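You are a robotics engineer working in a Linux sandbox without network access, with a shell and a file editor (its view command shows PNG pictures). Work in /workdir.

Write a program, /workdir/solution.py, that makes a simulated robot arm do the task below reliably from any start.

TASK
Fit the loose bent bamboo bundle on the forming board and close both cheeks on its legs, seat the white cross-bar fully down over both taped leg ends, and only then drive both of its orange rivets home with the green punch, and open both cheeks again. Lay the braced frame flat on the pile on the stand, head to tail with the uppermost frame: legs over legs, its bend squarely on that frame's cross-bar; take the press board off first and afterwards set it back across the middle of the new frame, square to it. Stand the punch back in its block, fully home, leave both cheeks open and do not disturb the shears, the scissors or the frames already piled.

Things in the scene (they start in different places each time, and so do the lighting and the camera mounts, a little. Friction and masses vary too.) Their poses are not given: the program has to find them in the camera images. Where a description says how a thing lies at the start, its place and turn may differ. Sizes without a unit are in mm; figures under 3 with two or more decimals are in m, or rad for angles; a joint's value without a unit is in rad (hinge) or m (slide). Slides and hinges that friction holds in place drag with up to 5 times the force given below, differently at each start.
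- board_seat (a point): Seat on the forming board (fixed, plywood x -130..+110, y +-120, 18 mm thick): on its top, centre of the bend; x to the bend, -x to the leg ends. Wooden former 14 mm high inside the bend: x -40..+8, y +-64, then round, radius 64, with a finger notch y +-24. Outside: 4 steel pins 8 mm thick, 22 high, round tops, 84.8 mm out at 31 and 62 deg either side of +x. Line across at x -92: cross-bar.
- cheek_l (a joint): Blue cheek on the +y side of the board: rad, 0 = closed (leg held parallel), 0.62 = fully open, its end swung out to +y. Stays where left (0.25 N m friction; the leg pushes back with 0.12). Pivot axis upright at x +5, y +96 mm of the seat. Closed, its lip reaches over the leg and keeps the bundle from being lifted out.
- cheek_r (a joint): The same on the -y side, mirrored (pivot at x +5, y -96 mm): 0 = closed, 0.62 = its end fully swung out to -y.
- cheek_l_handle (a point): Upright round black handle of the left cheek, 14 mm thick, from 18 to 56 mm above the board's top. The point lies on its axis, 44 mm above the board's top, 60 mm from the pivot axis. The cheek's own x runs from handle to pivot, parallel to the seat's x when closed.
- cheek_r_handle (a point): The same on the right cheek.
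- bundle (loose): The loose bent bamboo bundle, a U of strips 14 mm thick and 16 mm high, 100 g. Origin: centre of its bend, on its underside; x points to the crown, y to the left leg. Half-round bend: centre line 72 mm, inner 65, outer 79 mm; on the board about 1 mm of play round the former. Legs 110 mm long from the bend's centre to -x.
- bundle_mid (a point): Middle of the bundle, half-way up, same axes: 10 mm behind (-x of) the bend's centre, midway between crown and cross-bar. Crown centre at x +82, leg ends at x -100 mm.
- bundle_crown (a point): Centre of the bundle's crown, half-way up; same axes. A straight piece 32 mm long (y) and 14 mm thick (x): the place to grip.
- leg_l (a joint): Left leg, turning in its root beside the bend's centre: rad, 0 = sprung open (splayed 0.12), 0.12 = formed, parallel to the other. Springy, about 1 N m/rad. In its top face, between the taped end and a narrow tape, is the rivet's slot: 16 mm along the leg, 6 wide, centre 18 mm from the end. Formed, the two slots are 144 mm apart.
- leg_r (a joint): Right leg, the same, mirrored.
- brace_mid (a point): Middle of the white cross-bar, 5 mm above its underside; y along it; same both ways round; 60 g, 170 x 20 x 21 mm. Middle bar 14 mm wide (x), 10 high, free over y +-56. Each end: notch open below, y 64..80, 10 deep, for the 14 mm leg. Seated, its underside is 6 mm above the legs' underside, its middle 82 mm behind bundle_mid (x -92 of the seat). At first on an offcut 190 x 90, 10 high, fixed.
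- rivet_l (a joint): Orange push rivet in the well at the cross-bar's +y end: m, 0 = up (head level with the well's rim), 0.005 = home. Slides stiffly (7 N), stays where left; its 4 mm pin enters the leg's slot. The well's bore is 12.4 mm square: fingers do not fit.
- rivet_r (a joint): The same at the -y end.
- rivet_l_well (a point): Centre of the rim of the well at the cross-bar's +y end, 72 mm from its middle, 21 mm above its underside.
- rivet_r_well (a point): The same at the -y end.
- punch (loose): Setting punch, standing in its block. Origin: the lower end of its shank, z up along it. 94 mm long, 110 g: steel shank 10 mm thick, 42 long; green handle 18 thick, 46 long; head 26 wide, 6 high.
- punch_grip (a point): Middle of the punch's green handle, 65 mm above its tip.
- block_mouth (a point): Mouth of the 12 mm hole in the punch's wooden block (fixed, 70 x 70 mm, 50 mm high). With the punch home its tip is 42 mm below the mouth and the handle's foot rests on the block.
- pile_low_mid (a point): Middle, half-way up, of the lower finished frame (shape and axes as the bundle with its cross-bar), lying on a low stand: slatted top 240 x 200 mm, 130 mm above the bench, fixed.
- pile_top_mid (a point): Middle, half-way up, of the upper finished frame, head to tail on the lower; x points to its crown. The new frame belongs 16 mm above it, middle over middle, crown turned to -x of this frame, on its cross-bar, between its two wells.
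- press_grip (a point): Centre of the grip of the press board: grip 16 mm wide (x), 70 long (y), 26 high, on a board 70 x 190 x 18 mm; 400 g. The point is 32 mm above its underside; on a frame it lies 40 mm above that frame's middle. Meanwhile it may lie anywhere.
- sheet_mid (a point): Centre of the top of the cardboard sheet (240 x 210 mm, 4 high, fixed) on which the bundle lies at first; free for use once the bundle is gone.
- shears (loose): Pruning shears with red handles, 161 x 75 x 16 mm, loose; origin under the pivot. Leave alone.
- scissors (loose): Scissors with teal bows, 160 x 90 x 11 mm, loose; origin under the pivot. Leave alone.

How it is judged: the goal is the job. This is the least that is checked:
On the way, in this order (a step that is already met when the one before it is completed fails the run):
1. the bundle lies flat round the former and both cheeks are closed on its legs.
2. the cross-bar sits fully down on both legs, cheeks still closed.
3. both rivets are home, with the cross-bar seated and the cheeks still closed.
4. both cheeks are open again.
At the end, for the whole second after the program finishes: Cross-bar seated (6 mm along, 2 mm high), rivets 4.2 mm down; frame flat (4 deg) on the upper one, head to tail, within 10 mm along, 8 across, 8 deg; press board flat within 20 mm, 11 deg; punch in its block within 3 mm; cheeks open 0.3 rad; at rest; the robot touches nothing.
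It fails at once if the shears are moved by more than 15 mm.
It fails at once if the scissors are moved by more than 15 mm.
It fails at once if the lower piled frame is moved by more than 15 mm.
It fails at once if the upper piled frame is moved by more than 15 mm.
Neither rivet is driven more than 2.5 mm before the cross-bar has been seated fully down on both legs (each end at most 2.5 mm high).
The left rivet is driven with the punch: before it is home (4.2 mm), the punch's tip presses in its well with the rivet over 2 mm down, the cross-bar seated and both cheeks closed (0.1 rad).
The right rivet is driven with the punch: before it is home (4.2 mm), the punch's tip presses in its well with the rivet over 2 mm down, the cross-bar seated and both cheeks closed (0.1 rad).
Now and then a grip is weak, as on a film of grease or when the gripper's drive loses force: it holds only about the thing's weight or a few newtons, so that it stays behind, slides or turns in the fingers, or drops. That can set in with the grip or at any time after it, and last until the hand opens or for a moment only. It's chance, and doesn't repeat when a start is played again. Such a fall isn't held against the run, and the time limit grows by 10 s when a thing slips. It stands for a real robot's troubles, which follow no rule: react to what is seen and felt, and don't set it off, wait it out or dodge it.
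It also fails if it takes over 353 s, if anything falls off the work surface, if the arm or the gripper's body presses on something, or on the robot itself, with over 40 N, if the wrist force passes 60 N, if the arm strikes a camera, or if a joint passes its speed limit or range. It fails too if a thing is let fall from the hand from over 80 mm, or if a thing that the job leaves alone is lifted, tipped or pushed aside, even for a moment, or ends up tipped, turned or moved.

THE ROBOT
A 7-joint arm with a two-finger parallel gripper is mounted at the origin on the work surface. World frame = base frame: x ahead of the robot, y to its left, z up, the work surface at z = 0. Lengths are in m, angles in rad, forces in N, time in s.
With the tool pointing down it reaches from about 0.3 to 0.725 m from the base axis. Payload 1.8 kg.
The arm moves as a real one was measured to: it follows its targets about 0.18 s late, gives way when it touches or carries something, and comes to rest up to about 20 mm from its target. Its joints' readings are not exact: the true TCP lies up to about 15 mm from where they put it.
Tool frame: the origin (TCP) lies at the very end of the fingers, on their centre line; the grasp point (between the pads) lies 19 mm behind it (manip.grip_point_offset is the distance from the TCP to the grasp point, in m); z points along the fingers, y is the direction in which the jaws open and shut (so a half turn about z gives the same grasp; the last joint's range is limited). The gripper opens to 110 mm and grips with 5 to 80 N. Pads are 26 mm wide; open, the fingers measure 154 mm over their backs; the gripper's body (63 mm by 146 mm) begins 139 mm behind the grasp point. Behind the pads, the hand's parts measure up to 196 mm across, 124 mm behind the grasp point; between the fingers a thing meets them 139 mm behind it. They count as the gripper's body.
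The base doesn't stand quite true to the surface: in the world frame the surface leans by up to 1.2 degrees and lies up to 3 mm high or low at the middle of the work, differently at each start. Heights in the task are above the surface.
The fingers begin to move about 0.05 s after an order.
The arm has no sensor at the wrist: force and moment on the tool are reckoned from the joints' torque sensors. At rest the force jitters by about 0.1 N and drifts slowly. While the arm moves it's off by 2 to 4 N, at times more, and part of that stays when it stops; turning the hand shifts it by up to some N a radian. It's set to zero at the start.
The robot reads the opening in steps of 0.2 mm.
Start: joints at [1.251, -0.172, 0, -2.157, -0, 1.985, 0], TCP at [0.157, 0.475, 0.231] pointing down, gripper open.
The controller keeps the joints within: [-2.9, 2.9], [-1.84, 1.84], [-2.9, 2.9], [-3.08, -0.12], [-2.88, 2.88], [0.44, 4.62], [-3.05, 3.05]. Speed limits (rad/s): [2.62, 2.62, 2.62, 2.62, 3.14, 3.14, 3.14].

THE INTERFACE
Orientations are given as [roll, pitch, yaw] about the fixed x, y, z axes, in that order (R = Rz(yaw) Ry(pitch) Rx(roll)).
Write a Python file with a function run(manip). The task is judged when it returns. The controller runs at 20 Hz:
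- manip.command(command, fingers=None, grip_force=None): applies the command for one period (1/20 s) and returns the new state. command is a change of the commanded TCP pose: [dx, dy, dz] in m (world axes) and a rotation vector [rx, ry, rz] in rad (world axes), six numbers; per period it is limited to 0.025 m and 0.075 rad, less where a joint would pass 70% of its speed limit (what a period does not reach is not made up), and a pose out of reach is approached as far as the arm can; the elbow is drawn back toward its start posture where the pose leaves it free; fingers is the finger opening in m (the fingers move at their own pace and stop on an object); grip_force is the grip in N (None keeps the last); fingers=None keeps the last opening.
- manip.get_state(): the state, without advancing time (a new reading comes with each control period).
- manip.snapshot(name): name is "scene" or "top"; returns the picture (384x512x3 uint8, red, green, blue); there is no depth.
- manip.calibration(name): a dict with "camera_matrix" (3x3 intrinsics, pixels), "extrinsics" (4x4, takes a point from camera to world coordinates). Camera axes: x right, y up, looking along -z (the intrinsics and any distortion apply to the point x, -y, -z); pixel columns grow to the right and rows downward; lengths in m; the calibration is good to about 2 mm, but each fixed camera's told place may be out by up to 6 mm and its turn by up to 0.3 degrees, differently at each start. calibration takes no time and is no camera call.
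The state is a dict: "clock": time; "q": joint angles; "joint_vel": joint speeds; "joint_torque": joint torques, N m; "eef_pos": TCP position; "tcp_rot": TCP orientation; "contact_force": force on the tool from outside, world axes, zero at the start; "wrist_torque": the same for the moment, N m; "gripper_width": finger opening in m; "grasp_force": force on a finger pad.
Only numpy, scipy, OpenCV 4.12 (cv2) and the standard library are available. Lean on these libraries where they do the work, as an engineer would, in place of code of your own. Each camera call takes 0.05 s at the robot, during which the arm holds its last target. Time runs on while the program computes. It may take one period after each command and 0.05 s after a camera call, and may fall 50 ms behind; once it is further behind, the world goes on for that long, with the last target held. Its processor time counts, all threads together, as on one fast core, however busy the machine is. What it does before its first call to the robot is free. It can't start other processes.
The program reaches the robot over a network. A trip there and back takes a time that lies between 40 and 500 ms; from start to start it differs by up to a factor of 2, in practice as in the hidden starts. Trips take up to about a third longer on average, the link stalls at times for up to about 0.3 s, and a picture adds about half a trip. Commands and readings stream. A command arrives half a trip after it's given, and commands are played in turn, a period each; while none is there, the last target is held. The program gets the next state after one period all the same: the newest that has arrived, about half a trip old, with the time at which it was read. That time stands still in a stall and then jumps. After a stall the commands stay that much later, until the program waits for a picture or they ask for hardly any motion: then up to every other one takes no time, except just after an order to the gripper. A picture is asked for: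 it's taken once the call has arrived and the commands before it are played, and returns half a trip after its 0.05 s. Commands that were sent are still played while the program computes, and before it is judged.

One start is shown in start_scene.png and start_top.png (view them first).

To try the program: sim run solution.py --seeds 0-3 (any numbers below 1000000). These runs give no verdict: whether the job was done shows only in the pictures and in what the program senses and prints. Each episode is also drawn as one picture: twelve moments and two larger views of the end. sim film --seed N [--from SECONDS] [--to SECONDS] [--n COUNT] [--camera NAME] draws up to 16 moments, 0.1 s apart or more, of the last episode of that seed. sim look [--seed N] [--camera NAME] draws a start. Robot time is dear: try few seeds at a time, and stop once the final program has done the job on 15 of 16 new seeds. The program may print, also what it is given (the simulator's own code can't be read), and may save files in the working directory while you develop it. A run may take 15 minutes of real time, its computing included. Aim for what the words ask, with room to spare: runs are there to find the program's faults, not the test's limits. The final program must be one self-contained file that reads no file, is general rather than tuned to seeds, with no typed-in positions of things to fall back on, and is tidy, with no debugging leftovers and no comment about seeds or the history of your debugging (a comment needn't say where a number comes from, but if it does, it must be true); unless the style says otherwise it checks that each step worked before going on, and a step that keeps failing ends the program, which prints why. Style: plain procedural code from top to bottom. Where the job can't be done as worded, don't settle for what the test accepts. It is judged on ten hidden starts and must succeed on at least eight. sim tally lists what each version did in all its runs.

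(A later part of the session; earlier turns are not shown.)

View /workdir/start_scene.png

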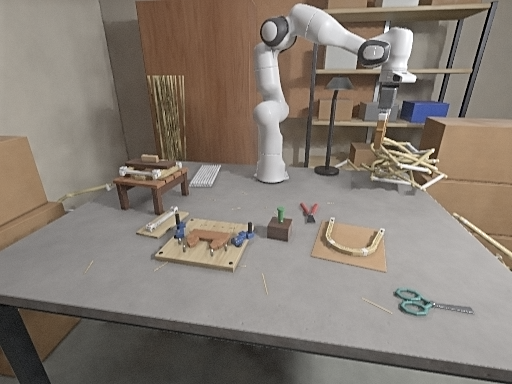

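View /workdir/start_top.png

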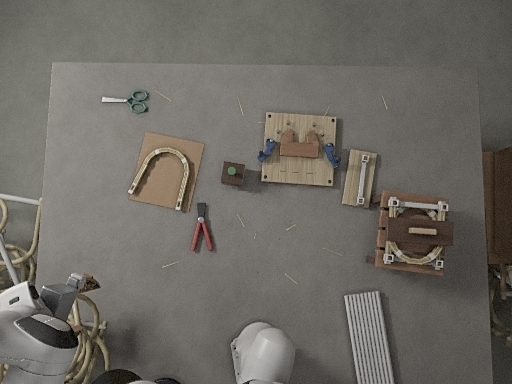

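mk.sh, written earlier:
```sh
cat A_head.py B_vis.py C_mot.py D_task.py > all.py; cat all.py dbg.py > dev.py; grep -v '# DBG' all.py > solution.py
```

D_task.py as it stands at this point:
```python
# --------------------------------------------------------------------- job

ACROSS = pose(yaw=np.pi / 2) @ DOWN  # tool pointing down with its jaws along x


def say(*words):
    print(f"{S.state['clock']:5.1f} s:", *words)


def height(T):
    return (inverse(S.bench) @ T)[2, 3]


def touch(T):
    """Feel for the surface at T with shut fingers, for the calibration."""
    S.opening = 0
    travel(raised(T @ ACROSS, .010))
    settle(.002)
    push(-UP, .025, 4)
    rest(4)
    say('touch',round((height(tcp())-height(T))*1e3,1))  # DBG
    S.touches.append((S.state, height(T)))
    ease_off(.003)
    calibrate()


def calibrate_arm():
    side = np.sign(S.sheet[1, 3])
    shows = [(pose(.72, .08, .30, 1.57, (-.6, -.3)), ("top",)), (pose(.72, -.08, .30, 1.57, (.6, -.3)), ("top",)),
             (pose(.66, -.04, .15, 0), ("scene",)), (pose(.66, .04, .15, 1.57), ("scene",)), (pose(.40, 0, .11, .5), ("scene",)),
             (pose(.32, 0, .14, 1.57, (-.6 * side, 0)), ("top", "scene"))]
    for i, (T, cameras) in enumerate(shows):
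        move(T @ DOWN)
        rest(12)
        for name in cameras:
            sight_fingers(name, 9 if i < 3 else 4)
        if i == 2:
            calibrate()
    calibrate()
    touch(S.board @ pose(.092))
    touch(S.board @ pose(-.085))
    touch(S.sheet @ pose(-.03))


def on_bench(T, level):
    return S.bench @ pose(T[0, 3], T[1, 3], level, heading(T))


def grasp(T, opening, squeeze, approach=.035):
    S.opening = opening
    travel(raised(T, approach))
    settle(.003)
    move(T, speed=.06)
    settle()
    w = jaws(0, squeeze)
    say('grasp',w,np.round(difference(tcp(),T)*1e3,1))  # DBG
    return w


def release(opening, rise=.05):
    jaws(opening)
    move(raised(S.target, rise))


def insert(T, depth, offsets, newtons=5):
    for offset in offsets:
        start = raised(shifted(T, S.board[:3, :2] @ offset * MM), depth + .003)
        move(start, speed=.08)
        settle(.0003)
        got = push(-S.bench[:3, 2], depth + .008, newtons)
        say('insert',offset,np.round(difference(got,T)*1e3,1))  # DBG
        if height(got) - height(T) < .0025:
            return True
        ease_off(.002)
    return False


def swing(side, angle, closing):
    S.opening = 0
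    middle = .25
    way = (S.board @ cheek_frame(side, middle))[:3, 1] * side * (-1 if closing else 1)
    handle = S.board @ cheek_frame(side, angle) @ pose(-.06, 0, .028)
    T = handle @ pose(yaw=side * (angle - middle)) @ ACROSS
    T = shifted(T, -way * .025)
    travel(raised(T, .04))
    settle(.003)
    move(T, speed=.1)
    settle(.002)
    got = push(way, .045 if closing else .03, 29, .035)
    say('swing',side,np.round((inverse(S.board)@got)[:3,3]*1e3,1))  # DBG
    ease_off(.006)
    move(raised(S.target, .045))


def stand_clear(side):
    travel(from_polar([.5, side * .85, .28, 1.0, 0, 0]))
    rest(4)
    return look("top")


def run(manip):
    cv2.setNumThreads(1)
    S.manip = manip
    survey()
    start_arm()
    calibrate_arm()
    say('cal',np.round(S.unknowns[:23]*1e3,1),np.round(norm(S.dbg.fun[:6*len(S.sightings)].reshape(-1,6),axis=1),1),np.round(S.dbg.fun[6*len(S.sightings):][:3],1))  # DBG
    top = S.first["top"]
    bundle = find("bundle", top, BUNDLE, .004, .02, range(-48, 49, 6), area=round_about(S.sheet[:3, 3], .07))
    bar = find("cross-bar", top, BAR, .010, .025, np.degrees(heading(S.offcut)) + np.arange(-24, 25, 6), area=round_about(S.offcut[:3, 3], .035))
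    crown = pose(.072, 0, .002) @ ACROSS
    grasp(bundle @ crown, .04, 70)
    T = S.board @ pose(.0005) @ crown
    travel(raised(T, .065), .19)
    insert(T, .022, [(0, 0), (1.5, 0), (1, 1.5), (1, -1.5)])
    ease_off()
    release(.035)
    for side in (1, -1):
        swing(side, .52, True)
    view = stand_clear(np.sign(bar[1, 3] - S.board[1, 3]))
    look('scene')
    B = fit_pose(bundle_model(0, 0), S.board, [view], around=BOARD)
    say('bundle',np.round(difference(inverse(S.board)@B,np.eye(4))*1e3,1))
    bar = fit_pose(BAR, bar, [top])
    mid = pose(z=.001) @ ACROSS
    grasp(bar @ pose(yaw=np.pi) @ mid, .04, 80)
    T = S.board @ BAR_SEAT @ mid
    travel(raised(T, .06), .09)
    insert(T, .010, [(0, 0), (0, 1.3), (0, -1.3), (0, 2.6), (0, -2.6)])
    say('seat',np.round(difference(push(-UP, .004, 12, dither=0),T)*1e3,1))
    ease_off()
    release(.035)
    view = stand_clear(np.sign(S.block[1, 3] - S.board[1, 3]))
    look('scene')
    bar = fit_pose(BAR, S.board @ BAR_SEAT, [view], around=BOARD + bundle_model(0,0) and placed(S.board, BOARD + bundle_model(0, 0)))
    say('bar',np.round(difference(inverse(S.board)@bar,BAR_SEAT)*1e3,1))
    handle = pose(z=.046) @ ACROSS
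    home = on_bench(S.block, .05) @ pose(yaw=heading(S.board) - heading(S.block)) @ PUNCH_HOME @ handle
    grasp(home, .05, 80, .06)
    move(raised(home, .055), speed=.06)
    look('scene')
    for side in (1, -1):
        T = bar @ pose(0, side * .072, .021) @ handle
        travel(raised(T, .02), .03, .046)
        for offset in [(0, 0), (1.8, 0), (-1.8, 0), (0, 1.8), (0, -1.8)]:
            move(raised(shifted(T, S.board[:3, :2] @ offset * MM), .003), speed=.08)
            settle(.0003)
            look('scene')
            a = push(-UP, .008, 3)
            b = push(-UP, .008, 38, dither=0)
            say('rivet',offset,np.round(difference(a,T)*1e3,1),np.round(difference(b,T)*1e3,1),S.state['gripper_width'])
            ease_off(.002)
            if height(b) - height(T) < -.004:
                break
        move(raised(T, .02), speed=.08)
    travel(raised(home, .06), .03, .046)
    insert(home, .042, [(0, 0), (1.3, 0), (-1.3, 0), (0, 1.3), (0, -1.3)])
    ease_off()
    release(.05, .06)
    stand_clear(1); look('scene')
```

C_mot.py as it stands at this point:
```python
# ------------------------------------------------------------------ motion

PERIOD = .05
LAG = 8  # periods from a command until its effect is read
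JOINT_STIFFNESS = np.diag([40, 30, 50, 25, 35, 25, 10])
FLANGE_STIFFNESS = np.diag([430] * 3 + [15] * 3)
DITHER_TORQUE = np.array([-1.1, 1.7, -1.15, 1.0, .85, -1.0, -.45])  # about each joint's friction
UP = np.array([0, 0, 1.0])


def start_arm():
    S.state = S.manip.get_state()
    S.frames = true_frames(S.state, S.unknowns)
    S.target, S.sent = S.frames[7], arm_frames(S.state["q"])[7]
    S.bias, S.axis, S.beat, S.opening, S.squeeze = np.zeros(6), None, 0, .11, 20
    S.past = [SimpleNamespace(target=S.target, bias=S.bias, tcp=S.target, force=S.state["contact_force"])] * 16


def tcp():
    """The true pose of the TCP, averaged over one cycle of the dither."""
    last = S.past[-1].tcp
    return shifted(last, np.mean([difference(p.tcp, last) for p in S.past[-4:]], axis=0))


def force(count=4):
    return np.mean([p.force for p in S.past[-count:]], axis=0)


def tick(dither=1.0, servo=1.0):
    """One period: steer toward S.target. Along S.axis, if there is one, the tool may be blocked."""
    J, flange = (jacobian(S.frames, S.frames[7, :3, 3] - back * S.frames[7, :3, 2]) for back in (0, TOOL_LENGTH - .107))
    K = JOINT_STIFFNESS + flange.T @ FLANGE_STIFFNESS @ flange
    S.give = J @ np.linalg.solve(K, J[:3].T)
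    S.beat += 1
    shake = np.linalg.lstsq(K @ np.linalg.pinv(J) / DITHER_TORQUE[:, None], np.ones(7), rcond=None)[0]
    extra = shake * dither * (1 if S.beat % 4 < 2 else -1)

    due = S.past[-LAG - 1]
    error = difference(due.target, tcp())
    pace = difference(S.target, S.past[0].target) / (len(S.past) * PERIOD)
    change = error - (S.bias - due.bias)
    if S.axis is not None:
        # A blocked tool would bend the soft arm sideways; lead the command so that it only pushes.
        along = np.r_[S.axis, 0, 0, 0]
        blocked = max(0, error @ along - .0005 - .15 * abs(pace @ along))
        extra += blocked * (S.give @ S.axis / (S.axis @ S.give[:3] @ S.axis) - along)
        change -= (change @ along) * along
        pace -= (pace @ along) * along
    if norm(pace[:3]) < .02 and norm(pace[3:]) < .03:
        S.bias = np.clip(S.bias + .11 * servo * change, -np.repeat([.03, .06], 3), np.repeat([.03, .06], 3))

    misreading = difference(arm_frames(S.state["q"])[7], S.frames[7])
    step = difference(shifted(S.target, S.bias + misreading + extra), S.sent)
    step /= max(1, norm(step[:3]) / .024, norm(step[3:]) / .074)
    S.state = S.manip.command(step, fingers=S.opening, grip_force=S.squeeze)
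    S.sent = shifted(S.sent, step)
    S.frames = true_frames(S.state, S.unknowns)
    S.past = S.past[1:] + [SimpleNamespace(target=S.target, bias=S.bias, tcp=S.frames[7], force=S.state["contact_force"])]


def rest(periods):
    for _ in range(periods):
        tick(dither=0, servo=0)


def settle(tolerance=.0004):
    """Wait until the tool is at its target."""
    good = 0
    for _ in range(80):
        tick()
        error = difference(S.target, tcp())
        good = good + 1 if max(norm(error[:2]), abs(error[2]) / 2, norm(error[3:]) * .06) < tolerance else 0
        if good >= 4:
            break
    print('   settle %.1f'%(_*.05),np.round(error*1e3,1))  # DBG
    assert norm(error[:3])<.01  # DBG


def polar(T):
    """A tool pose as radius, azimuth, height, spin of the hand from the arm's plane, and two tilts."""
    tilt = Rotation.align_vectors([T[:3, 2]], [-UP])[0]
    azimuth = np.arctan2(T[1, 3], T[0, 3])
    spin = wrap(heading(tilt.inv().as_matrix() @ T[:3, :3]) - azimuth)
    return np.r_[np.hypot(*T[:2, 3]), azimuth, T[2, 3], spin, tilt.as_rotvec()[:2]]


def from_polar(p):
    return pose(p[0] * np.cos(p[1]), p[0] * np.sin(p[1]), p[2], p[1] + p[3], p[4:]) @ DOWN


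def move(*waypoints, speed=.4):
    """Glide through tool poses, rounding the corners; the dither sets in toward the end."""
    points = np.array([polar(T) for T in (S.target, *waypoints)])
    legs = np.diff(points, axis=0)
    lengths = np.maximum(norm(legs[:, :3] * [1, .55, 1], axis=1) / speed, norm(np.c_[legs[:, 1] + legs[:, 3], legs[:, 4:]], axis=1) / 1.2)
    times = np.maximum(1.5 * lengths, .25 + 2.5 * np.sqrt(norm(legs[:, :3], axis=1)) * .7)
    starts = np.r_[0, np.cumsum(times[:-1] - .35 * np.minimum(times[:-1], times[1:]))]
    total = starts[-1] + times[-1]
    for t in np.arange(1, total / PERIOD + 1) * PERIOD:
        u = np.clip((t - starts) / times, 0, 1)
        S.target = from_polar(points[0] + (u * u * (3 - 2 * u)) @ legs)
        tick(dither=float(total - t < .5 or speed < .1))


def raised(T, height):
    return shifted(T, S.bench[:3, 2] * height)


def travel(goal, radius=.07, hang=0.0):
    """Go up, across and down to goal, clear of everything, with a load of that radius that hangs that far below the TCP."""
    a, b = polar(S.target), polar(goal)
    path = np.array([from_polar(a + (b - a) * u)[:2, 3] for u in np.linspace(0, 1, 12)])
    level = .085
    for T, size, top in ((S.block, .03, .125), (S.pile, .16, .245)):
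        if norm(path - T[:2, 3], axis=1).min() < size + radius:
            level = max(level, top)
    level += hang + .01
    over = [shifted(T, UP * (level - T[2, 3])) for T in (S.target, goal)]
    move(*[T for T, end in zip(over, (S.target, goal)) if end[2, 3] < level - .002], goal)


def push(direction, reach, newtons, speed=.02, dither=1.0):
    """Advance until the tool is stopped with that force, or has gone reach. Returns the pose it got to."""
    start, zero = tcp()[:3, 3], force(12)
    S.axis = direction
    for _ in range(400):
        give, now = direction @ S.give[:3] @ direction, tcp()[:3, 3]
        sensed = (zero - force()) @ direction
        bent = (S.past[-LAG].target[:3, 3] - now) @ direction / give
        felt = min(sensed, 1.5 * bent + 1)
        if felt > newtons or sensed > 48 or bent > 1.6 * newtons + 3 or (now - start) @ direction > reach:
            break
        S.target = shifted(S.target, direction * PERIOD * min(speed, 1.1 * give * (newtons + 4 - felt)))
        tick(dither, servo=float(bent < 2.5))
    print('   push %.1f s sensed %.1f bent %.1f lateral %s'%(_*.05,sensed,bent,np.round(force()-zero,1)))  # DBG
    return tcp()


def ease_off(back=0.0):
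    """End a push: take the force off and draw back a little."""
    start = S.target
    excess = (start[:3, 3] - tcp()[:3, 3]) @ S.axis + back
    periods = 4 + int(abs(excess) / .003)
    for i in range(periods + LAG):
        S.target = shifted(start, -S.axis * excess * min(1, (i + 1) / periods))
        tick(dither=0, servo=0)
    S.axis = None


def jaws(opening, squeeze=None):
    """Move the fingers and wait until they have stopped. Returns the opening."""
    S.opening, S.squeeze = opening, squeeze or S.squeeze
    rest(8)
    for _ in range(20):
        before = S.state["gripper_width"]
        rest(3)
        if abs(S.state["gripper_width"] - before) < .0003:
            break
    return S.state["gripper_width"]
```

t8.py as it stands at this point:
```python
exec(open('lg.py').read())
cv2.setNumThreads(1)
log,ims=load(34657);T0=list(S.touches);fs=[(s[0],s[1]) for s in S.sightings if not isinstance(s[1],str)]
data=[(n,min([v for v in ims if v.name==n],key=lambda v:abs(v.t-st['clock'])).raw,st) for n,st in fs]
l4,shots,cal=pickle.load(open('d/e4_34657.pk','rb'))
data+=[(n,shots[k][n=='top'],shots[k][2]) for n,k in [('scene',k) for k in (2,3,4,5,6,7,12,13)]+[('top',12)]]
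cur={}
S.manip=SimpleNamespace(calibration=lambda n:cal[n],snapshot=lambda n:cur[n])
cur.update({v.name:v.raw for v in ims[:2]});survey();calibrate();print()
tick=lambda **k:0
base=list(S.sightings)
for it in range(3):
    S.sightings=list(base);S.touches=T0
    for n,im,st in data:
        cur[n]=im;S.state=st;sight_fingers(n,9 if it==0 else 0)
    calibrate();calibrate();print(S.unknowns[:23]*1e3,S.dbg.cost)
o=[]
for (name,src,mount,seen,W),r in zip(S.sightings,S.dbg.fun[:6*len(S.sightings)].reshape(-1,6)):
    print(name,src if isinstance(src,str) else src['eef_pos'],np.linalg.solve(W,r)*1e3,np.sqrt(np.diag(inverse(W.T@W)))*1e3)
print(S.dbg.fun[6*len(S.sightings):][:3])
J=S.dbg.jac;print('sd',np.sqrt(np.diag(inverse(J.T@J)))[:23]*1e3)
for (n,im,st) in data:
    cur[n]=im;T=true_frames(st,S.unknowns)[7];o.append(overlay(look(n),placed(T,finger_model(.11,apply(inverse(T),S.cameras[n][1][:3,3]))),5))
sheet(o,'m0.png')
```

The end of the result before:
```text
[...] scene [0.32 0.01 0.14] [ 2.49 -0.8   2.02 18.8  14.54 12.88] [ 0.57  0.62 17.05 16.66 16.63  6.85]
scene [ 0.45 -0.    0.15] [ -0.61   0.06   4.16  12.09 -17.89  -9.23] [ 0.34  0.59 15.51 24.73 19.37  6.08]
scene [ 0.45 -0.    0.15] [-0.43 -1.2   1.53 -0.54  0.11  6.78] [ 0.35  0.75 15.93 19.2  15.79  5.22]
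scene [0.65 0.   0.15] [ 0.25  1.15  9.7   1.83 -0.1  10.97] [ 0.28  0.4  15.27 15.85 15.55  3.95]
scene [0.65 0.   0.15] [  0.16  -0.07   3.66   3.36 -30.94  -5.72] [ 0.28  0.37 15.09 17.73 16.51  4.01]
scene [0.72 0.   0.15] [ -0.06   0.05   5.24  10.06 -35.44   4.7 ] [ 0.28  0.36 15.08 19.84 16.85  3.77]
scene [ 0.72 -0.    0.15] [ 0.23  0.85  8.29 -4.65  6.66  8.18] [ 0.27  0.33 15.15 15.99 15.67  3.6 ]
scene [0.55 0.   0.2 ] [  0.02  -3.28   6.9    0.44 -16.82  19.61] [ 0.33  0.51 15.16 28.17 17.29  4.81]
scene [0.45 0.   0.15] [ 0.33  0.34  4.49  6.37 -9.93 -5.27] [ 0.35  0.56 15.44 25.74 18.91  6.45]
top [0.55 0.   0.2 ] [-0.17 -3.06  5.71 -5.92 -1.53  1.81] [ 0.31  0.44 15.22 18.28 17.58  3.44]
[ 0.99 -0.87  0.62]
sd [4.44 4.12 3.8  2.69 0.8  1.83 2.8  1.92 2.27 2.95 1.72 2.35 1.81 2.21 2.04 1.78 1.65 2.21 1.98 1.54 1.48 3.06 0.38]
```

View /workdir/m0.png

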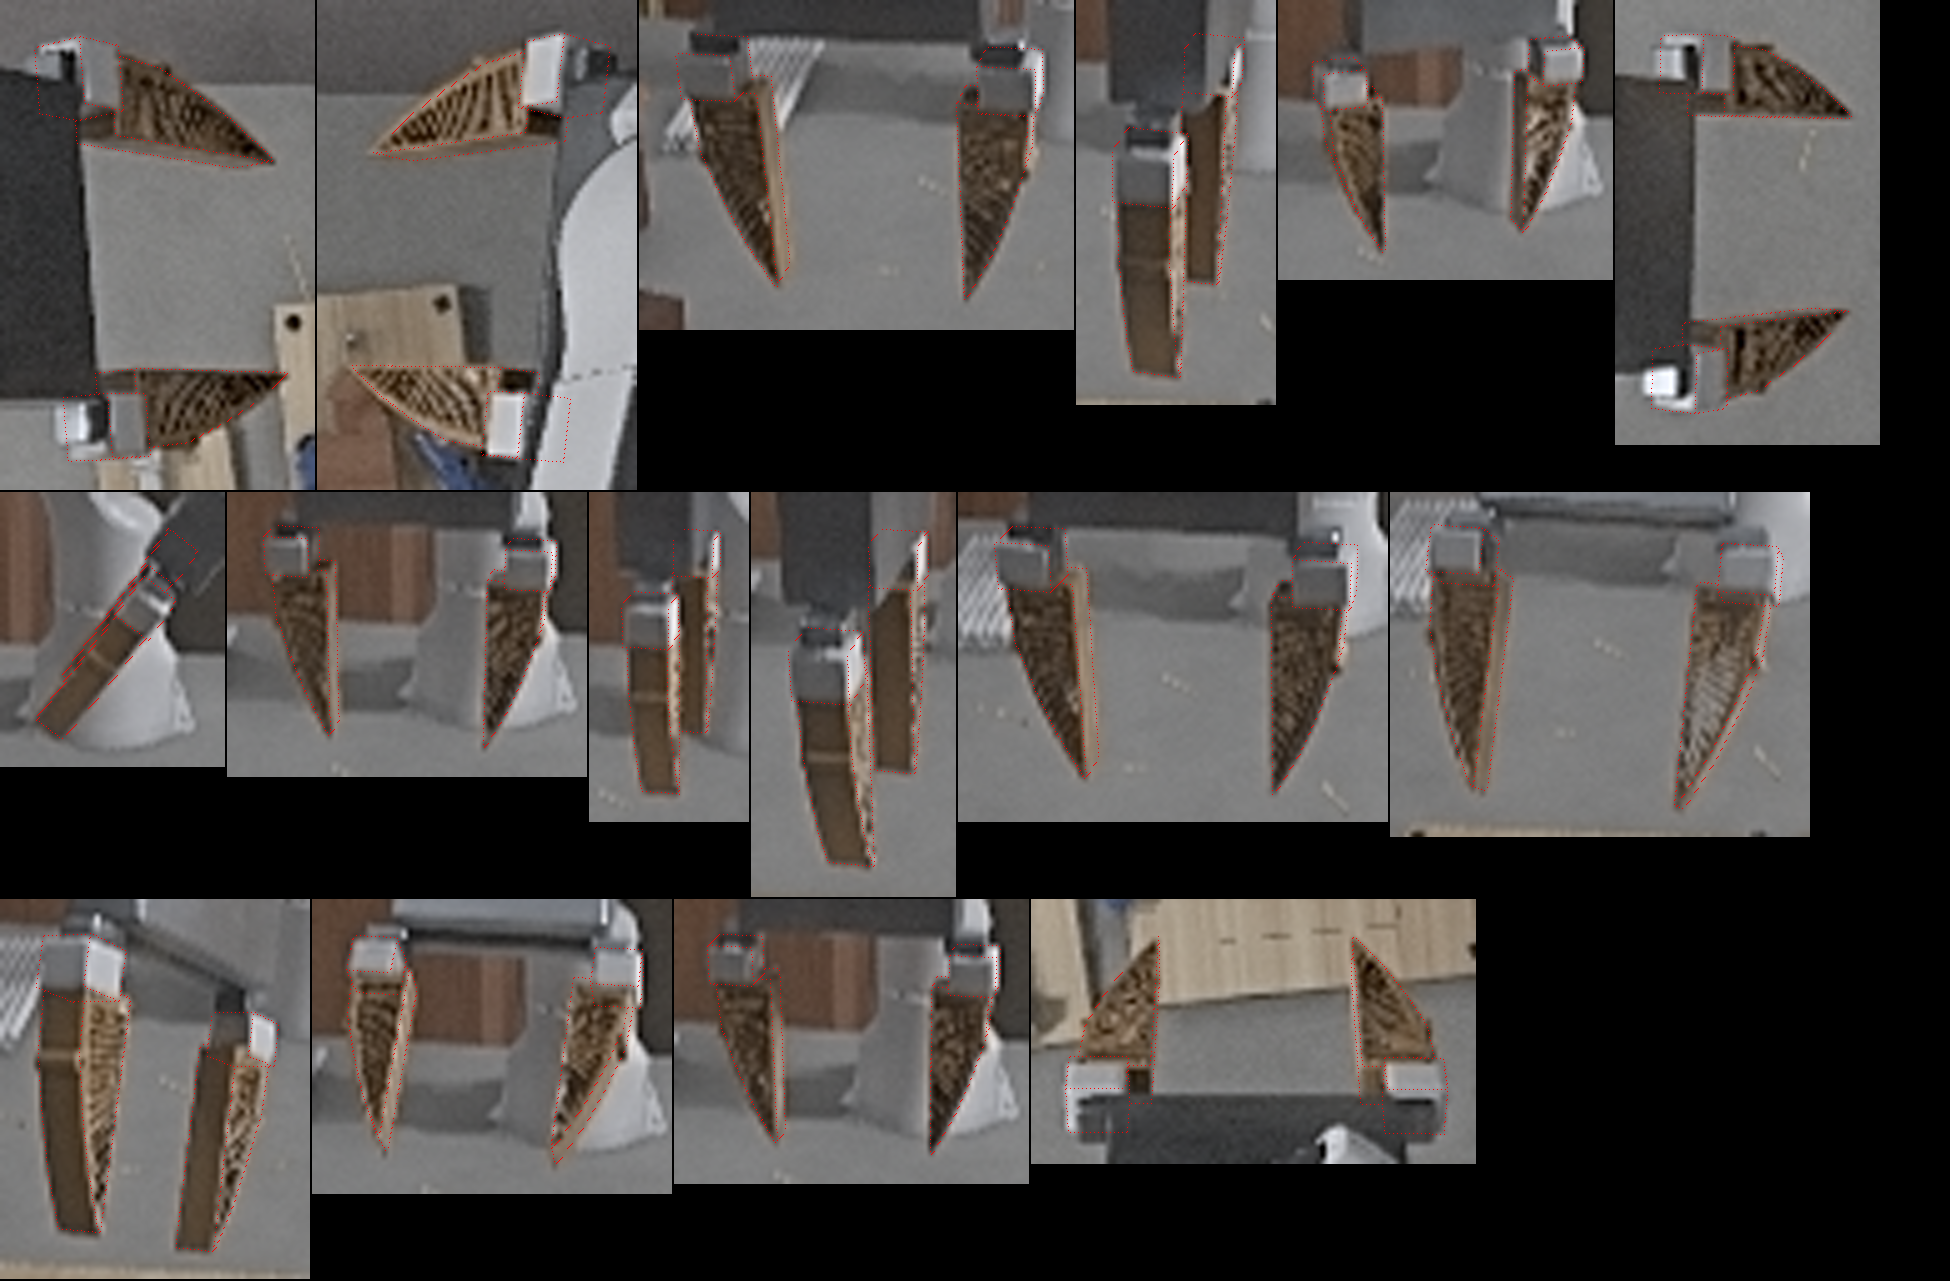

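```bash
cd /workdir; python3 - <<'E'
exec(open('lg.py').read())
log,ims=load(34657);curves(log,28,47)
for l in log:
    if 34.6<l[2]['clock']<37.7:print(round(l[2]['clock'],2),l[0][:3,3]*1e3,l[2]['eef_pos']*1e3,l[2]['contact_force'])
print(S.sheet)
E
sim film --seed 0 --from 35 --to 47 --n 6 --camera scene
```

View /workdir/pl.png

```text
34.63 [395.41 404.    14.3 ] [400.73 410.5   77.96] [-3.61  2.1   1.55]
34.67 [395.41 404.    14.  ] [403.23 410.29  72.36] [-4.35  2.08  3.09]
34.73 [395.41 404.    14.  ] [403.65 408.85  63.39] [-3.32  0.3   0.56]
34.77 [395.41 404.    14.  ] [401.79 406.37  56.62] [-4.19  0.25 -0.86]
34.82 [395.41 404.    14.  ] [400.97 404.77  50.  ] [-3.31 -0.05  0.77]
34.88 [395.41 404.    14.  ] [404.04 405.34  40.23] [-1.71  1.25 -0.96]
34.92 [395.41 404.    14.  ] [404.36 405.38  34.6 ] [-2.14 -0.48 -1.85]
34.98 [395.41 404.    14.  ] [402.27 403.83  28.52] [-3.52  1.97 -1.03]
35.03 [395.41 404.    14.  ] [401.29 403.09  23.19] [-3.63  0.74 -2.66]
35.08 [395.41 404.    14.  ] [402.59 404.48  20.74] [-1.66 -1.06 -2.49]
35.13 [395.41 404.    14.  ] [402.73 405.19  19.73] [-2.86  0.17 -2.33]
35.18 [395.41 404.    14.  ] [402.54 405.99  19.45] [-4.12  0.56 -0.61]
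35.23 [395.41 404.    14.  ] [403.04 406.41  19.64] [-3.27 -0.97 -1.13]
35.27 [395.41 404.    14.  ] [403.7 407.   19.9] [-3.57 -0.99 -1.06]
35.33 [395.41 404.    14.  ] [404.28 408.16  20.29] [-4.3   0.44 -0.62]
35.38 [395.41 404.    14.  ] [404.09 408.8   20.31] [-3.19 -0.34 -0.84]
35.43 [395.41 404.    14.  ] [404.47 408.81  20.42] [-3.4  -1.84 -2.23]
35.48 [395.41 404.    14.  ] [405.   409.    20.57] [-3.36 -1.63 -1.62]
35.53 [395.41 404.    14.  ] [405.17 409.32  20.64] [-3.81 -1.25 -0.8 ]
35.57 [395.41 404.    14.  ] [404.89 409.5   20.53] [-4.09 -1.57 -0.95]
35.63 [395.41 404.    14.  ] [405.1  409.37  20.47] [-2.99 -1.05 -1.75]
35.68 [395.41 404.    13.23] [405.64 409.65  20.67] [-2.44 -0.63 -1.09]
35.73 [395.41 404.    12.48] [405.65 409.91  20.76] [-4.    0.21 -0.16]
35.78 [395.41 404.    11.73] [405.18 410.33  20.65] [-4.37 -0.85 -0.38]
35.83 [395.41 404.    10.98] [405.39 410.33  20.74] [-5.51 -1.38 -0.25]
35.88 [395.41 404.    10.23] [405.74 410.53  20.97] [-4.85 -1.28  0.04]
35.91 [395.41 404.     9.49] [405.74 410.64  21.05] [-4.7  -0.83  1.02]
35.98 [395.41 404.     8.76] [405.19 411.    20.94] [-3.85 -0.01  1.35]
36.03 [395.41 404.     8.03] [405.3  410.8   20.82] [-2.83 -1.23  2.48]
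36.08 [395.41 404.     7.37] [405.75 410.92  20.82] [-2.61  0.09  1.78]
36.12 [395.41 404.     6.77] [405.71 410.99  20.72] [-2.94 -0.12  1.6 ]
36.17 [395.41 404.     6.22] [405.29 411.11  20.43] [-1.63  0.7   2.03]
36.23 [395.41 404.     5.73] [405.17 410.7   19.76] [ 0.02  1.5  -0.58]
36.27 [395.41 404.     5.21] [405.41 410.67  19.52] [-1.34  1.06  0.38]
36.32 [395.41 404.     4.65] [405.33 410.68  19.32] [-2.38  0.79  1.1 ]
36.38 [395.41 404.     4.07] [405.41 410.54  19.24] [-3.6   0.46  1.86]
36.43 [395.41 404.     3.5 ] [405.64 410.45  19.25] [-4.33  1.04  1.5 ]
36.48 [395.41 404.     2.97] [405.41 410.69  19.19] [-2.73  0.27  2.01]
36.52 [395.41 404.     2.48] [405.35 410.62  19.14] [-2.7   0.69  2.45]
36.58 [395.41 404.     2.03] [405.52 410.46  19.1 ] [-4.02  1.12  3.93]
36.62 [395.41 404.     1.62] [405.68 410.36  19.1 ] [-5.63  1.56  3.49]
36.67 [395.41 404.     1.62] [405.43 410.68  19.08] [-4.12 -0.3   3.47]
36.73 [395.41 404.     1.62] [405.45 410.51  19.02] [-4.88  0.48  3.52]
36.77 [395.41 404.     1.62] [405.5  410.45  18.97] [-4.88  0.53  4.67]
36.83 [395.41 404.     1.62] [405.65 410.42  19.  ] [-4.32  0.92  5.83]
36.88 [395.41 404.     3.25] [405.36 410.66  18.98] [-2.16 -0.82  5.32]
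36.92 [395.41 404.     4.88] [405.31 410.57  18.95] [-1.56  0.29  5.69]
36.98 [395.41 404.     6.5 ] [405.49 410.37  18.92] [-3.61  1.17  5.78]
37.03 [395.41 404.     8.13] [405.42 410.44  18.91] [-2.72  0.55  4.75]
37.08 [395.41 404.     9.76] [405.4  410.45  18.9 ] [-2.95  0.5   5.32]
37.13 [395.41 404.    11.39] [405.44 410.41  18.89] [-2.99  0.59  5.97]
37.17 [395.41 404.    13.01] [405.4  410.43  18.88] [-2.73  0.18  5.98]
37.23 [395.41 404.    14.64] [405.41 410.43  18.88] [-2.79  0.02  6.24]
37.28 [395.41 404.    14.64] [405.44 410.47  18.97] [-2.97 -0.39  5.21]
37.33 [395.41 404.    14.64] [405.46 410.51  19.06] [-3.12 -0.69  4.35]
37.37 [395.41 404.    14.64] [405.48 410.52  19.1 ] [-2.9  -0.81  4.21]
37.42 [395.41 404.    14.64] [405.51 410.56  19.2 ] [-2.66 -1.04  3.51]
37.47 [395.41 404.    14.64] [405.53 410.59  19.28] [-2.58 -0.91  2.99]
37.53 [395.41 404.    14.64] [405.56 410.63  19.4 ] [-2.56 -0.98  1.95]
37.58 [395.41 404.    14.64] [405.56 410.64  19.47] [-2.67 -1.17  1.36]
37.63 [395.41 404.    14.64] [405.56 410.63  19.48] [-2.54 -1.44  1.03]
[[ 1.   -0.07  0.    0.43]
 [ 0.07  1.    0.    0.41]
 [ 0.    0.    1.    0.  ]
 [ 0.    0.    0.    1.  ]]
picture: /workdir/pics/part_0_0.png
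```

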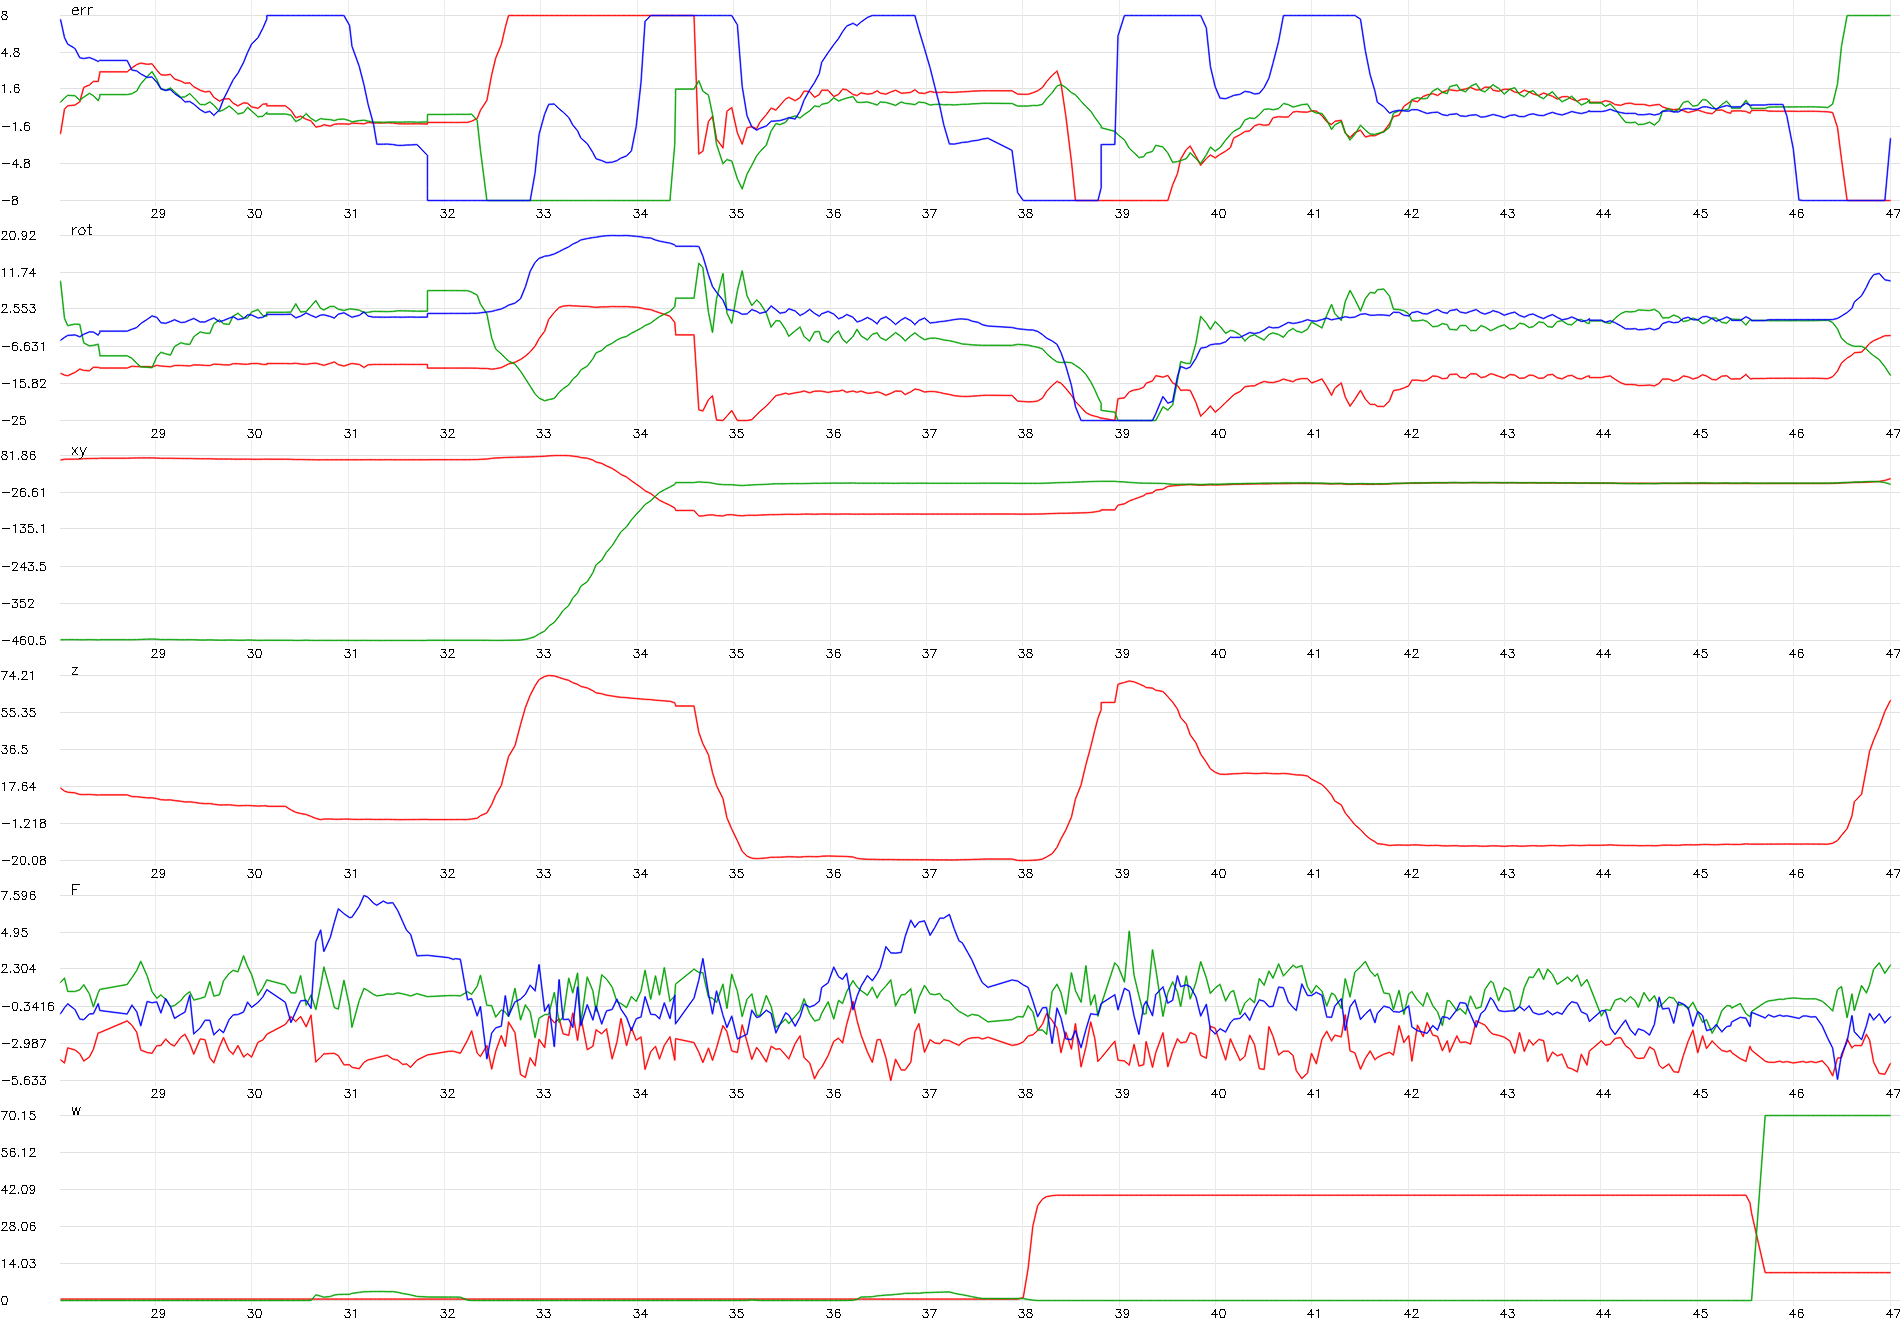

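```bash
cd /workdir; sed -i 's/T0=list(S.touches)/T0=[(s,l) for (s,_),l in zip(S.touches,(.018,.018,.004))]/' t8.py; python3 t8.py
python3 - <<'E'
s=open('D_task.py').read()
s=s.replace('''def touch(T):
    """Feel for the surface at T with shut fingers, for the calibration."""
    S.opening = 0
    travel(raised(T @ ACROSS, .010))''','''def touch(T, level):
    """Feel for the surface at T with shut fingers, for the calibration."""
    S.opening = 0
    travel(raised(on_bench(T, level) @ ACROSS, .010))''').replace("S.touches.append((S.state, height(T)))","S.touches.append((S.state, level))").replace("round((height(tcp())-height(T))*1e3,1))  #","round((height(tcp())-level)*1e3,1))  #")
s=s.replace("pose(.092))","pose(.085), .018)").replace("pose(-.085))","pose(-.085), .018)").replace("touch(S.sheet @ pose(-.03))","touch(S.sheet @ pose(-.03), .004)")
s=s.replace("    touch(S.board @ pose(.085), .018)\n    touch(S.board @ pose(-.085), .018)\n","    touch(S.board @ pose(-.095), .018)\n    touch(S.board @ pose(.072), .018)\n")
s=s.replace("pose(.72, .08, .30, 1.57, (-.6, -.3))","pose(.75, .08, .30, 1.57, (-.6, -.4))").replace("pose(.72, -.08, .30, 1.57, (.6, -.3))","pose(.75, -.08, .30, 1.57, (.6, -.4))")
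s=s.replace("    side = np.sign(S.sheet[1, 3])\n","    side = np.sign(S.sheet[1, 3])\n    S.opening = .07\n")
open('D_task.py','w').write(s)
s=open('C_mot.py').read()
s=s.replace('''    misreading = difference(arm_frames(S.state["q"])[7], S.frames[7])
    step = difference(shifted(S.target, S.bias + misreading + extra), S.sent)
    step /= max(1, norm(step[:3]) / .024, norm(step[3:]) / .074)
''','''    # Stay within the controller's limits, so that the commanded pose remains known.
    read = arm_frames(S.state["q"])[7]
    step = difference(shifted(S.target, S.bias + difference(read, S.frames[7]) + extra), S.sent)
    ahead = arm_frames(S.state["q"] + np.linalg.pinv(J) @ difference(S.sent, read))
    turn = np.linalg.pinv(jacobian(ahead, ahead[7, :3, 3])) @ step
    step /= max(1, norm(step[:3]) / .024, norm(step[3:]) / .074, abs(turn).max() / .075)
''')
s=s.replace("S.bias = np.clip(S.bias + .11 * servo * change, -np.repeat([.03, .06], 3), np.repeat([.03, .06], 3))","S.bias = S.bias + .11 * servo * change")
s=s.replace("norm(legs[:, :3] * [1, .55, 1], axis=1)","norm(legs[:, :3] * [1.4, .55, 1], axis=1)")
open('C_mot.py','w').write(s)
E
sh mk.sh; time sim run dev.py --seeds 0
```

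```text
punch 0.78 forming board 0.9 pile 0.74 sheet 0.89 offcut 0.78 
[  2.8    6.85  -3.71  -1.83  10.43  -5.22   2.    -1.5    0.07 -10.52  -9.55  -0.63  -1.27  -2.72  -0.85  -3.49  -1.43  -1.63   0.98   4.02  10.32   0.63   0.47] 82.12188883283122
[  2.82   9.25  -3.66  -3.54  10.15  -4.8    4.22  -1.25   0.34 -11.77  -9.9   -0.56  -1.22  -3.63  -1.42  -3.3   -0.97  -1.91   0.81   2.69  10.42   0.7    0.24] 81.319753386369
[  4.51   9.86  -5.38  -3.15  10.5   -5.52   3.82  -0.84   0.3  -11.85 -10.3   -0.57  -1.63  -3.68  -0.78  -3.45  -1.53  -1.92   0.97   2.54  10.14   1.12   0.22] 73.15883311674746
top board [ 0.2  -0.27 -4.7   7.84  5.35  1.75] [ 0.29  0.27 15.05 11.64 12.43  2.29]
top block [-0.17  0.07 -3.95  2.62 -6.11  1.69] [ 0.3   0.3  15.47 29.84 29.9   9.19]
scene board [ 0.25 -0.41 -7.94 -2.8   4.26 -4.57] [ 0.28  0.27 15.03 11.26 11.45  2.1 ]
scene block [ -0.87  -0.11 -15.36   6.37  23.   -15.76] [ 0.5   0.45 15.45 32.67 34.87 10.83]
top [0.71 0.09 0.3 ] [  0.26   0.1   10.8    9.05 -11.61  -1.77] [ 0.33  0.28 15.12 15.97 16.54  3.55]
top [ 0.72 -0.07  0.3 ] [-0.28  0.04  9.17  5.51 25.52  4.46] [ 0.33  0.29 15.15 16.1  16.45  3.37]
scene [ 0.66 -0.03  0.15] [ -0.93  -0.14   4.06  -1.06 -30.97   0.17] [ 0.28  0.36 15.1  17.35 16.43  4.04]
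scene [0.67 0.04 0.15] [ 0.2  -0.27 -2.45  2.96  0.17  6.07] [ 0.28  0.41 15.31 15.96 15.58  3.9 ]
scene [ 0.4  -0.    0.12] [ 0.57  1.19 10.1   1.17 16.15 -0.18] [ 0.33  0.51 15.37 23.23 18.03  5.86]
top [0.32 0.01 0.14] [  0.27   0.9    9.66   7.04 -16.08  -3.15] [ 0.35  0.3  15.18 16.4  17.01  3.95]
scene [0.32 0.01 0.14] [ 2.07 -0.48  5.15 13.53  9.88 17.55] [ 0.58  0.68 17.36 17.13 16.61  7.78]
scene [ 0.45 -0.    0.15] [ -0.2    0.25   5.03   0.03 -13.08  -0.66] [ 0.34  0.59 15.46 23.71 18.76  6.11]
scene [ 0.45 -0.    0.15] [-0.57 -0.68  3.18 -1.08  1.28  2.41] [ 0.34  0.85 16.39 19.33 15.78  4.97]
scene [0.65 0.   0.15] [ 0.13  1.02 10.2   0.47  0.89  7.26] [ 0.28  0.4  15.29 15.87 15.56  3.85]
scene [0.65 0.   0.15] [  0.21  -0.01   2.41   7.58 -28.06  -7.19] [ 0.28  0.36 15.09 17.31 16.58  3.97]
scene [0.72 0.   0.15] [ -0.02   0.14   4.65   7.4  -33.83   1.52] [ 0.28  0.35 15.07 20.25 16.92  3.82]
scene [ 0.72 -0.    0.15] [ 0.09  0.69  4.36 -2.92  7.41  5.88] [ 0.28  0.35 15.18 16.08 15.67  3.67]
scene [0.55 0.   0.2 ] [ -0.26  -2.56   2.96   3.86 -17.04  11.7 ] [ 0.32  0.48 15.13 26.48 17.32  4.62]
scene [0.45 0.   0.15] [  0.16   0.51   3.85   3.76 -11.47  -7.33] [ 0.36  0.57 15.51 22.81 18.94  6.73]
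top [0.55 0.   0.2 ] [-0.27 -2.57  5.81 -9.59 -4.53  1.01] [ 0.31  0.5  15.25 18.97 17.48  3.47]
[0.49 0.17 0.27]
sd [4.33 4.02 3.71 2.52 0.77 1.78 2.6  1.86 2.3  2.78 1.57 2.22 1.83 2.33 1.99 1.9  1.61 2.33 1.98 1.49 1.28 2.71 0.37]
seed 0: ran (213.32 s, 3.08 s of it while the program computed)
  peaks (forces smoothed over 0.04 s; joint_speed as a share of its limit): {'wrist_N': 41.91, 'joint_speed': 0.48}
  printed:
    log 34657
    punch 0.78 forming board 0.9 pile 0.74 sheet 0.89 offcut 0.78    settle 1.7 [-1.9  0.2  0.5  2.9  0.8 -2. ]
       push 1.2 s sensed 4.2 bent 4.6 lateral [-0.5 -0.6  4.2]
     24.8 s: touch 4.4
       settle 1.7 [-0.6 -1.7 -1.5 -7.5  5.2 -3.2]
       push 1.3 s sensed 4.2 bent 3.9 lateral [ 1.9 -1.5  4.2]
     30.8 s: touch 0.5
       settle 2.3 [-0.9 -1.4  0.  -3.   1.3  0.3]
       push 1.4 s sensed 4.2 bent 3.8 lateral [ 1.2 -3.   4.2]
     38.5 s: touch 1.7
     39.3 s: cal [ -1.2  14.    1.2  16.8  12.9 -22.7   2.1   1.4   0.4  -8.5  -6.4  -0.3  -1.4  -1.6  -1.4  -3.7  -0.1  -2.    1.7   4.7  10.5   2.    0.8] [1.3 0.7 1.6 2.1 1.  0.8 3.2 2.4 2.9 1.7 7.1] [0.6 0.2 0.1]
    bundle 0.82 cross-bar 0.56    settle 0.8 [ 1.   2.  -0.7  3.5 -0.2  1.3]
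       settle 3.6 [ 0.2  0.1 -0.2 -0.6 -0.6 -0.1]
     47.2 s: grasp 0.011635 [-0.3 -0.7  0.2  0.1  1.5 -0.7]
       settle 4.0 [-1.1 -0.1  0.4  0.5  1.9  1.7]
       push 1.4 s sensed 5.1 bent 6.9 lateral [-0.8  0.   5.1]
     55.8 s: insert (0, 0) [-0.8 -0.7 19.4  2.2  1.9 -2.7]
       settle 2.8 [ 0.   0.3 -0.2  0.7 -1.1  0.6]
       push 0.9 s sensed 5.0 bent 3.3 lateral [-0.7 -2.8  5. ]
     60.9 s: insert (1.5, 0) [ 1.  -0.7 20.8 -0.2  2.5 -1.3]
       settle 4.0 [ 0.8 -0.  -0.5 -0.3 -1.7  1. ]
       push 1.3 s sensed 5.2 bent 6.7 lateral [ 0.2 -0.1  5.2]
     67.3 s: insert (1, 1.5) [-1.1  1.2 20.  -0.2  2.7 -1. ]
       settle 3.2 [ 0.1  0.1  0.1  0.8 -1.6 -0.6]
       push 2.4 s sensed 5.0 bent 3.4 lateral [-3.1 -1.1  5. ]
     74.3 s: insert (1, -1.5) [-1.4 -4.2  0.1 -3.6  6.7  3.7]
       settle 1.6 [-1.6  0.2  0.4 -1.4  3.7  1.9]
       settle 1.9 [ 1.2  0.7 -0.2  0.6  3.2  3.9]
       push 4.2 s sensed 30.0 bent 30.4 lateral [ 1.9 30.   0.2]
     86.5 s: swing 1 [-53.  114.7  27.1]
       settle 0.5 [ 1.6  0.1 -0.6 -2.1 -4.1 10.5]
       settle 0.6 [-0.6 -0.6  1.7 -2.2 -5.3 -1.9]
       push 4.2 s sensed 29.2 bent 30.2 lateral [ 10.1 -27.4  -1.2]
     97.1 s: swing -1 [ -46.7 -115.5   25.9]
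    103.0 s: bundle [ 1.2  1.6  0.   0.   0.  22.2]
       settle 1.5 [-2.4  0.9 -0.3  5.6  6.4 -3.2]
       settle 3.9 [-0.1  0.3  0.2  0.6 -0.2 -0.3]
    113.4 s: grasp 0.010561 [ 0.1  0.2  0.  -0.2 -0.5  0.6]
       settle 4.0 [-0.2  0.1 -0.2  0.3  0.1  0.8]
       push 0.9 s sensed 6.2 bent 2.9 lateral [-0.8  1.4  6.2]
    121.7 s: insert (0, 0) [-0.4  0.5 10.1  0.1 -1.6  0.2]
       settle 1.9 [ 0.1 -0.1 -0.5 -0.2 -0.1 -0.1]
       push 1.0 s sensed 5.5 bent 4.7 lateral [1.1 0.8 5.5]
    125.7 s: insert (0, 1.3) [-0.3  1.6 10.1  0.1 -1.7 -0.7]
       settle 2.0 [-0.2  0.1 -0.2 -0.2 -0.  -0.7]
       push 1.2 s sensed 5.0 bent 5.5 lateral [-1. -1.  5.]
    130.2 s: insert (0, -1.3) [-0.2 -1.5  6.7 -1.5 -3.   0.4]
       settle 4.0 [-0.1 -0.4  0.1  0.2  0.5  0.2]
       push 1.0 s sensed 5.3 bent 4.4 lateral [-3.1 -1.6  5.3]
    136.4 s: insert (0, 2.6) [ 0.1  2.1 10.1 -0.4 -1.7 -1. ]
       settle 2.3 [-0.1  0.1 -0.  -0.5  0.3 -2.4]
       push 1.4 s sensed 5.3 bent 3.2 lateral [0.3 2.1 5.3]
    141.4 s: insert (0, -2.6) [-2.1 -2.2  0.1  0.4  1.3  0.9]
       push 1.3 s sensed 12.2 bent 15.8 lateral [-2.2  1.  12.2]
    142.7 s: seat [-1.6 -2.3  0.  -0.   0.4  0.2]
    147.9 s: bar [-3.9  1.2  0.  -0.   0.   1.6]
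       settle 0.4 [ -0.1  -1.1   2.6  -8.  -10.5   7.2]
       settle 1.4 [ 0.  -0.2 -0.1  0.3  1.6  0.6]
    154.9 s: grasp 0.018078999999999998 [ 0.5  0.2 -0.2 -1.1 -2.2 -0.1]
       settle 4.0 [ 0.8 -0.1 -0.3  0.  -0.1 -1.2]
       push 1.0 s sensed 3.3 bent 3.7 lateral [-0.7 -0.3  3.3]
       push 4.2 s sensed 38.3 bent 43.4 lateral [ 0.5 -0.7 38.3]
    169.0 s: rivet (0, 0) [ 0.7  0.3  0.4 -0.7 -3.4  1.1] [-0.  -0.4 -5.6 -0.7  1.5 -1. ] 0.018078999999999998
       settle 4.0 [-0.7  0.3 -0.4 -0.1  0.2 -0.2]
       push 1.0 s sensed 3.4 bent 3.7 lateral [0.4 0.4 3.4]
       push 4.0 s sensed 38.1 bent 42.9 lateral [-0.9 -3.2 38.1]
    183.2 s: rivet (0, 0) [-1.4 -0.3  0.3 -0.1 -1.6 -2.8] [-1.5 -0.6 -2.1  3.9  0.8 -3.7] 0.018078999999999998
       settle 1.1 [-0.2  0.1 -0.4  1.1 -0.  -0.5]
       push 1.4 s sensed 3.3 bent 4.3 lateral [-3.2 -0.7  3.3]
       push 4.2 s sensed 38.3 bent 44.9 lateral [ 1.3 -0.  38.3]
    192.7 s: rivet (1.8, 0) [ 3.3  0.4 -1.9 -1.2 -4.5  0. ] [ 2.4  0.5 -5.9 -0.8 -1.3  0. ] 0.018078999999999998
       settle 4.0 [-0.3  0.2 -0.4  0.1  0.4  0.5]
       push 3.7 s sensed 5.2 bent 6.8 lateral [-3.1 -0.7  5.2]
    205.6 s: insert (0, 0) [-0.3  0.  -0.2 -2.5 -3.7 -0.6]
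seed 0 drawn, picture: /workdir/pics/film_26_0.png
1 run

real	7m4.400s
user	0m0.043s
sys	0m0.012s
```

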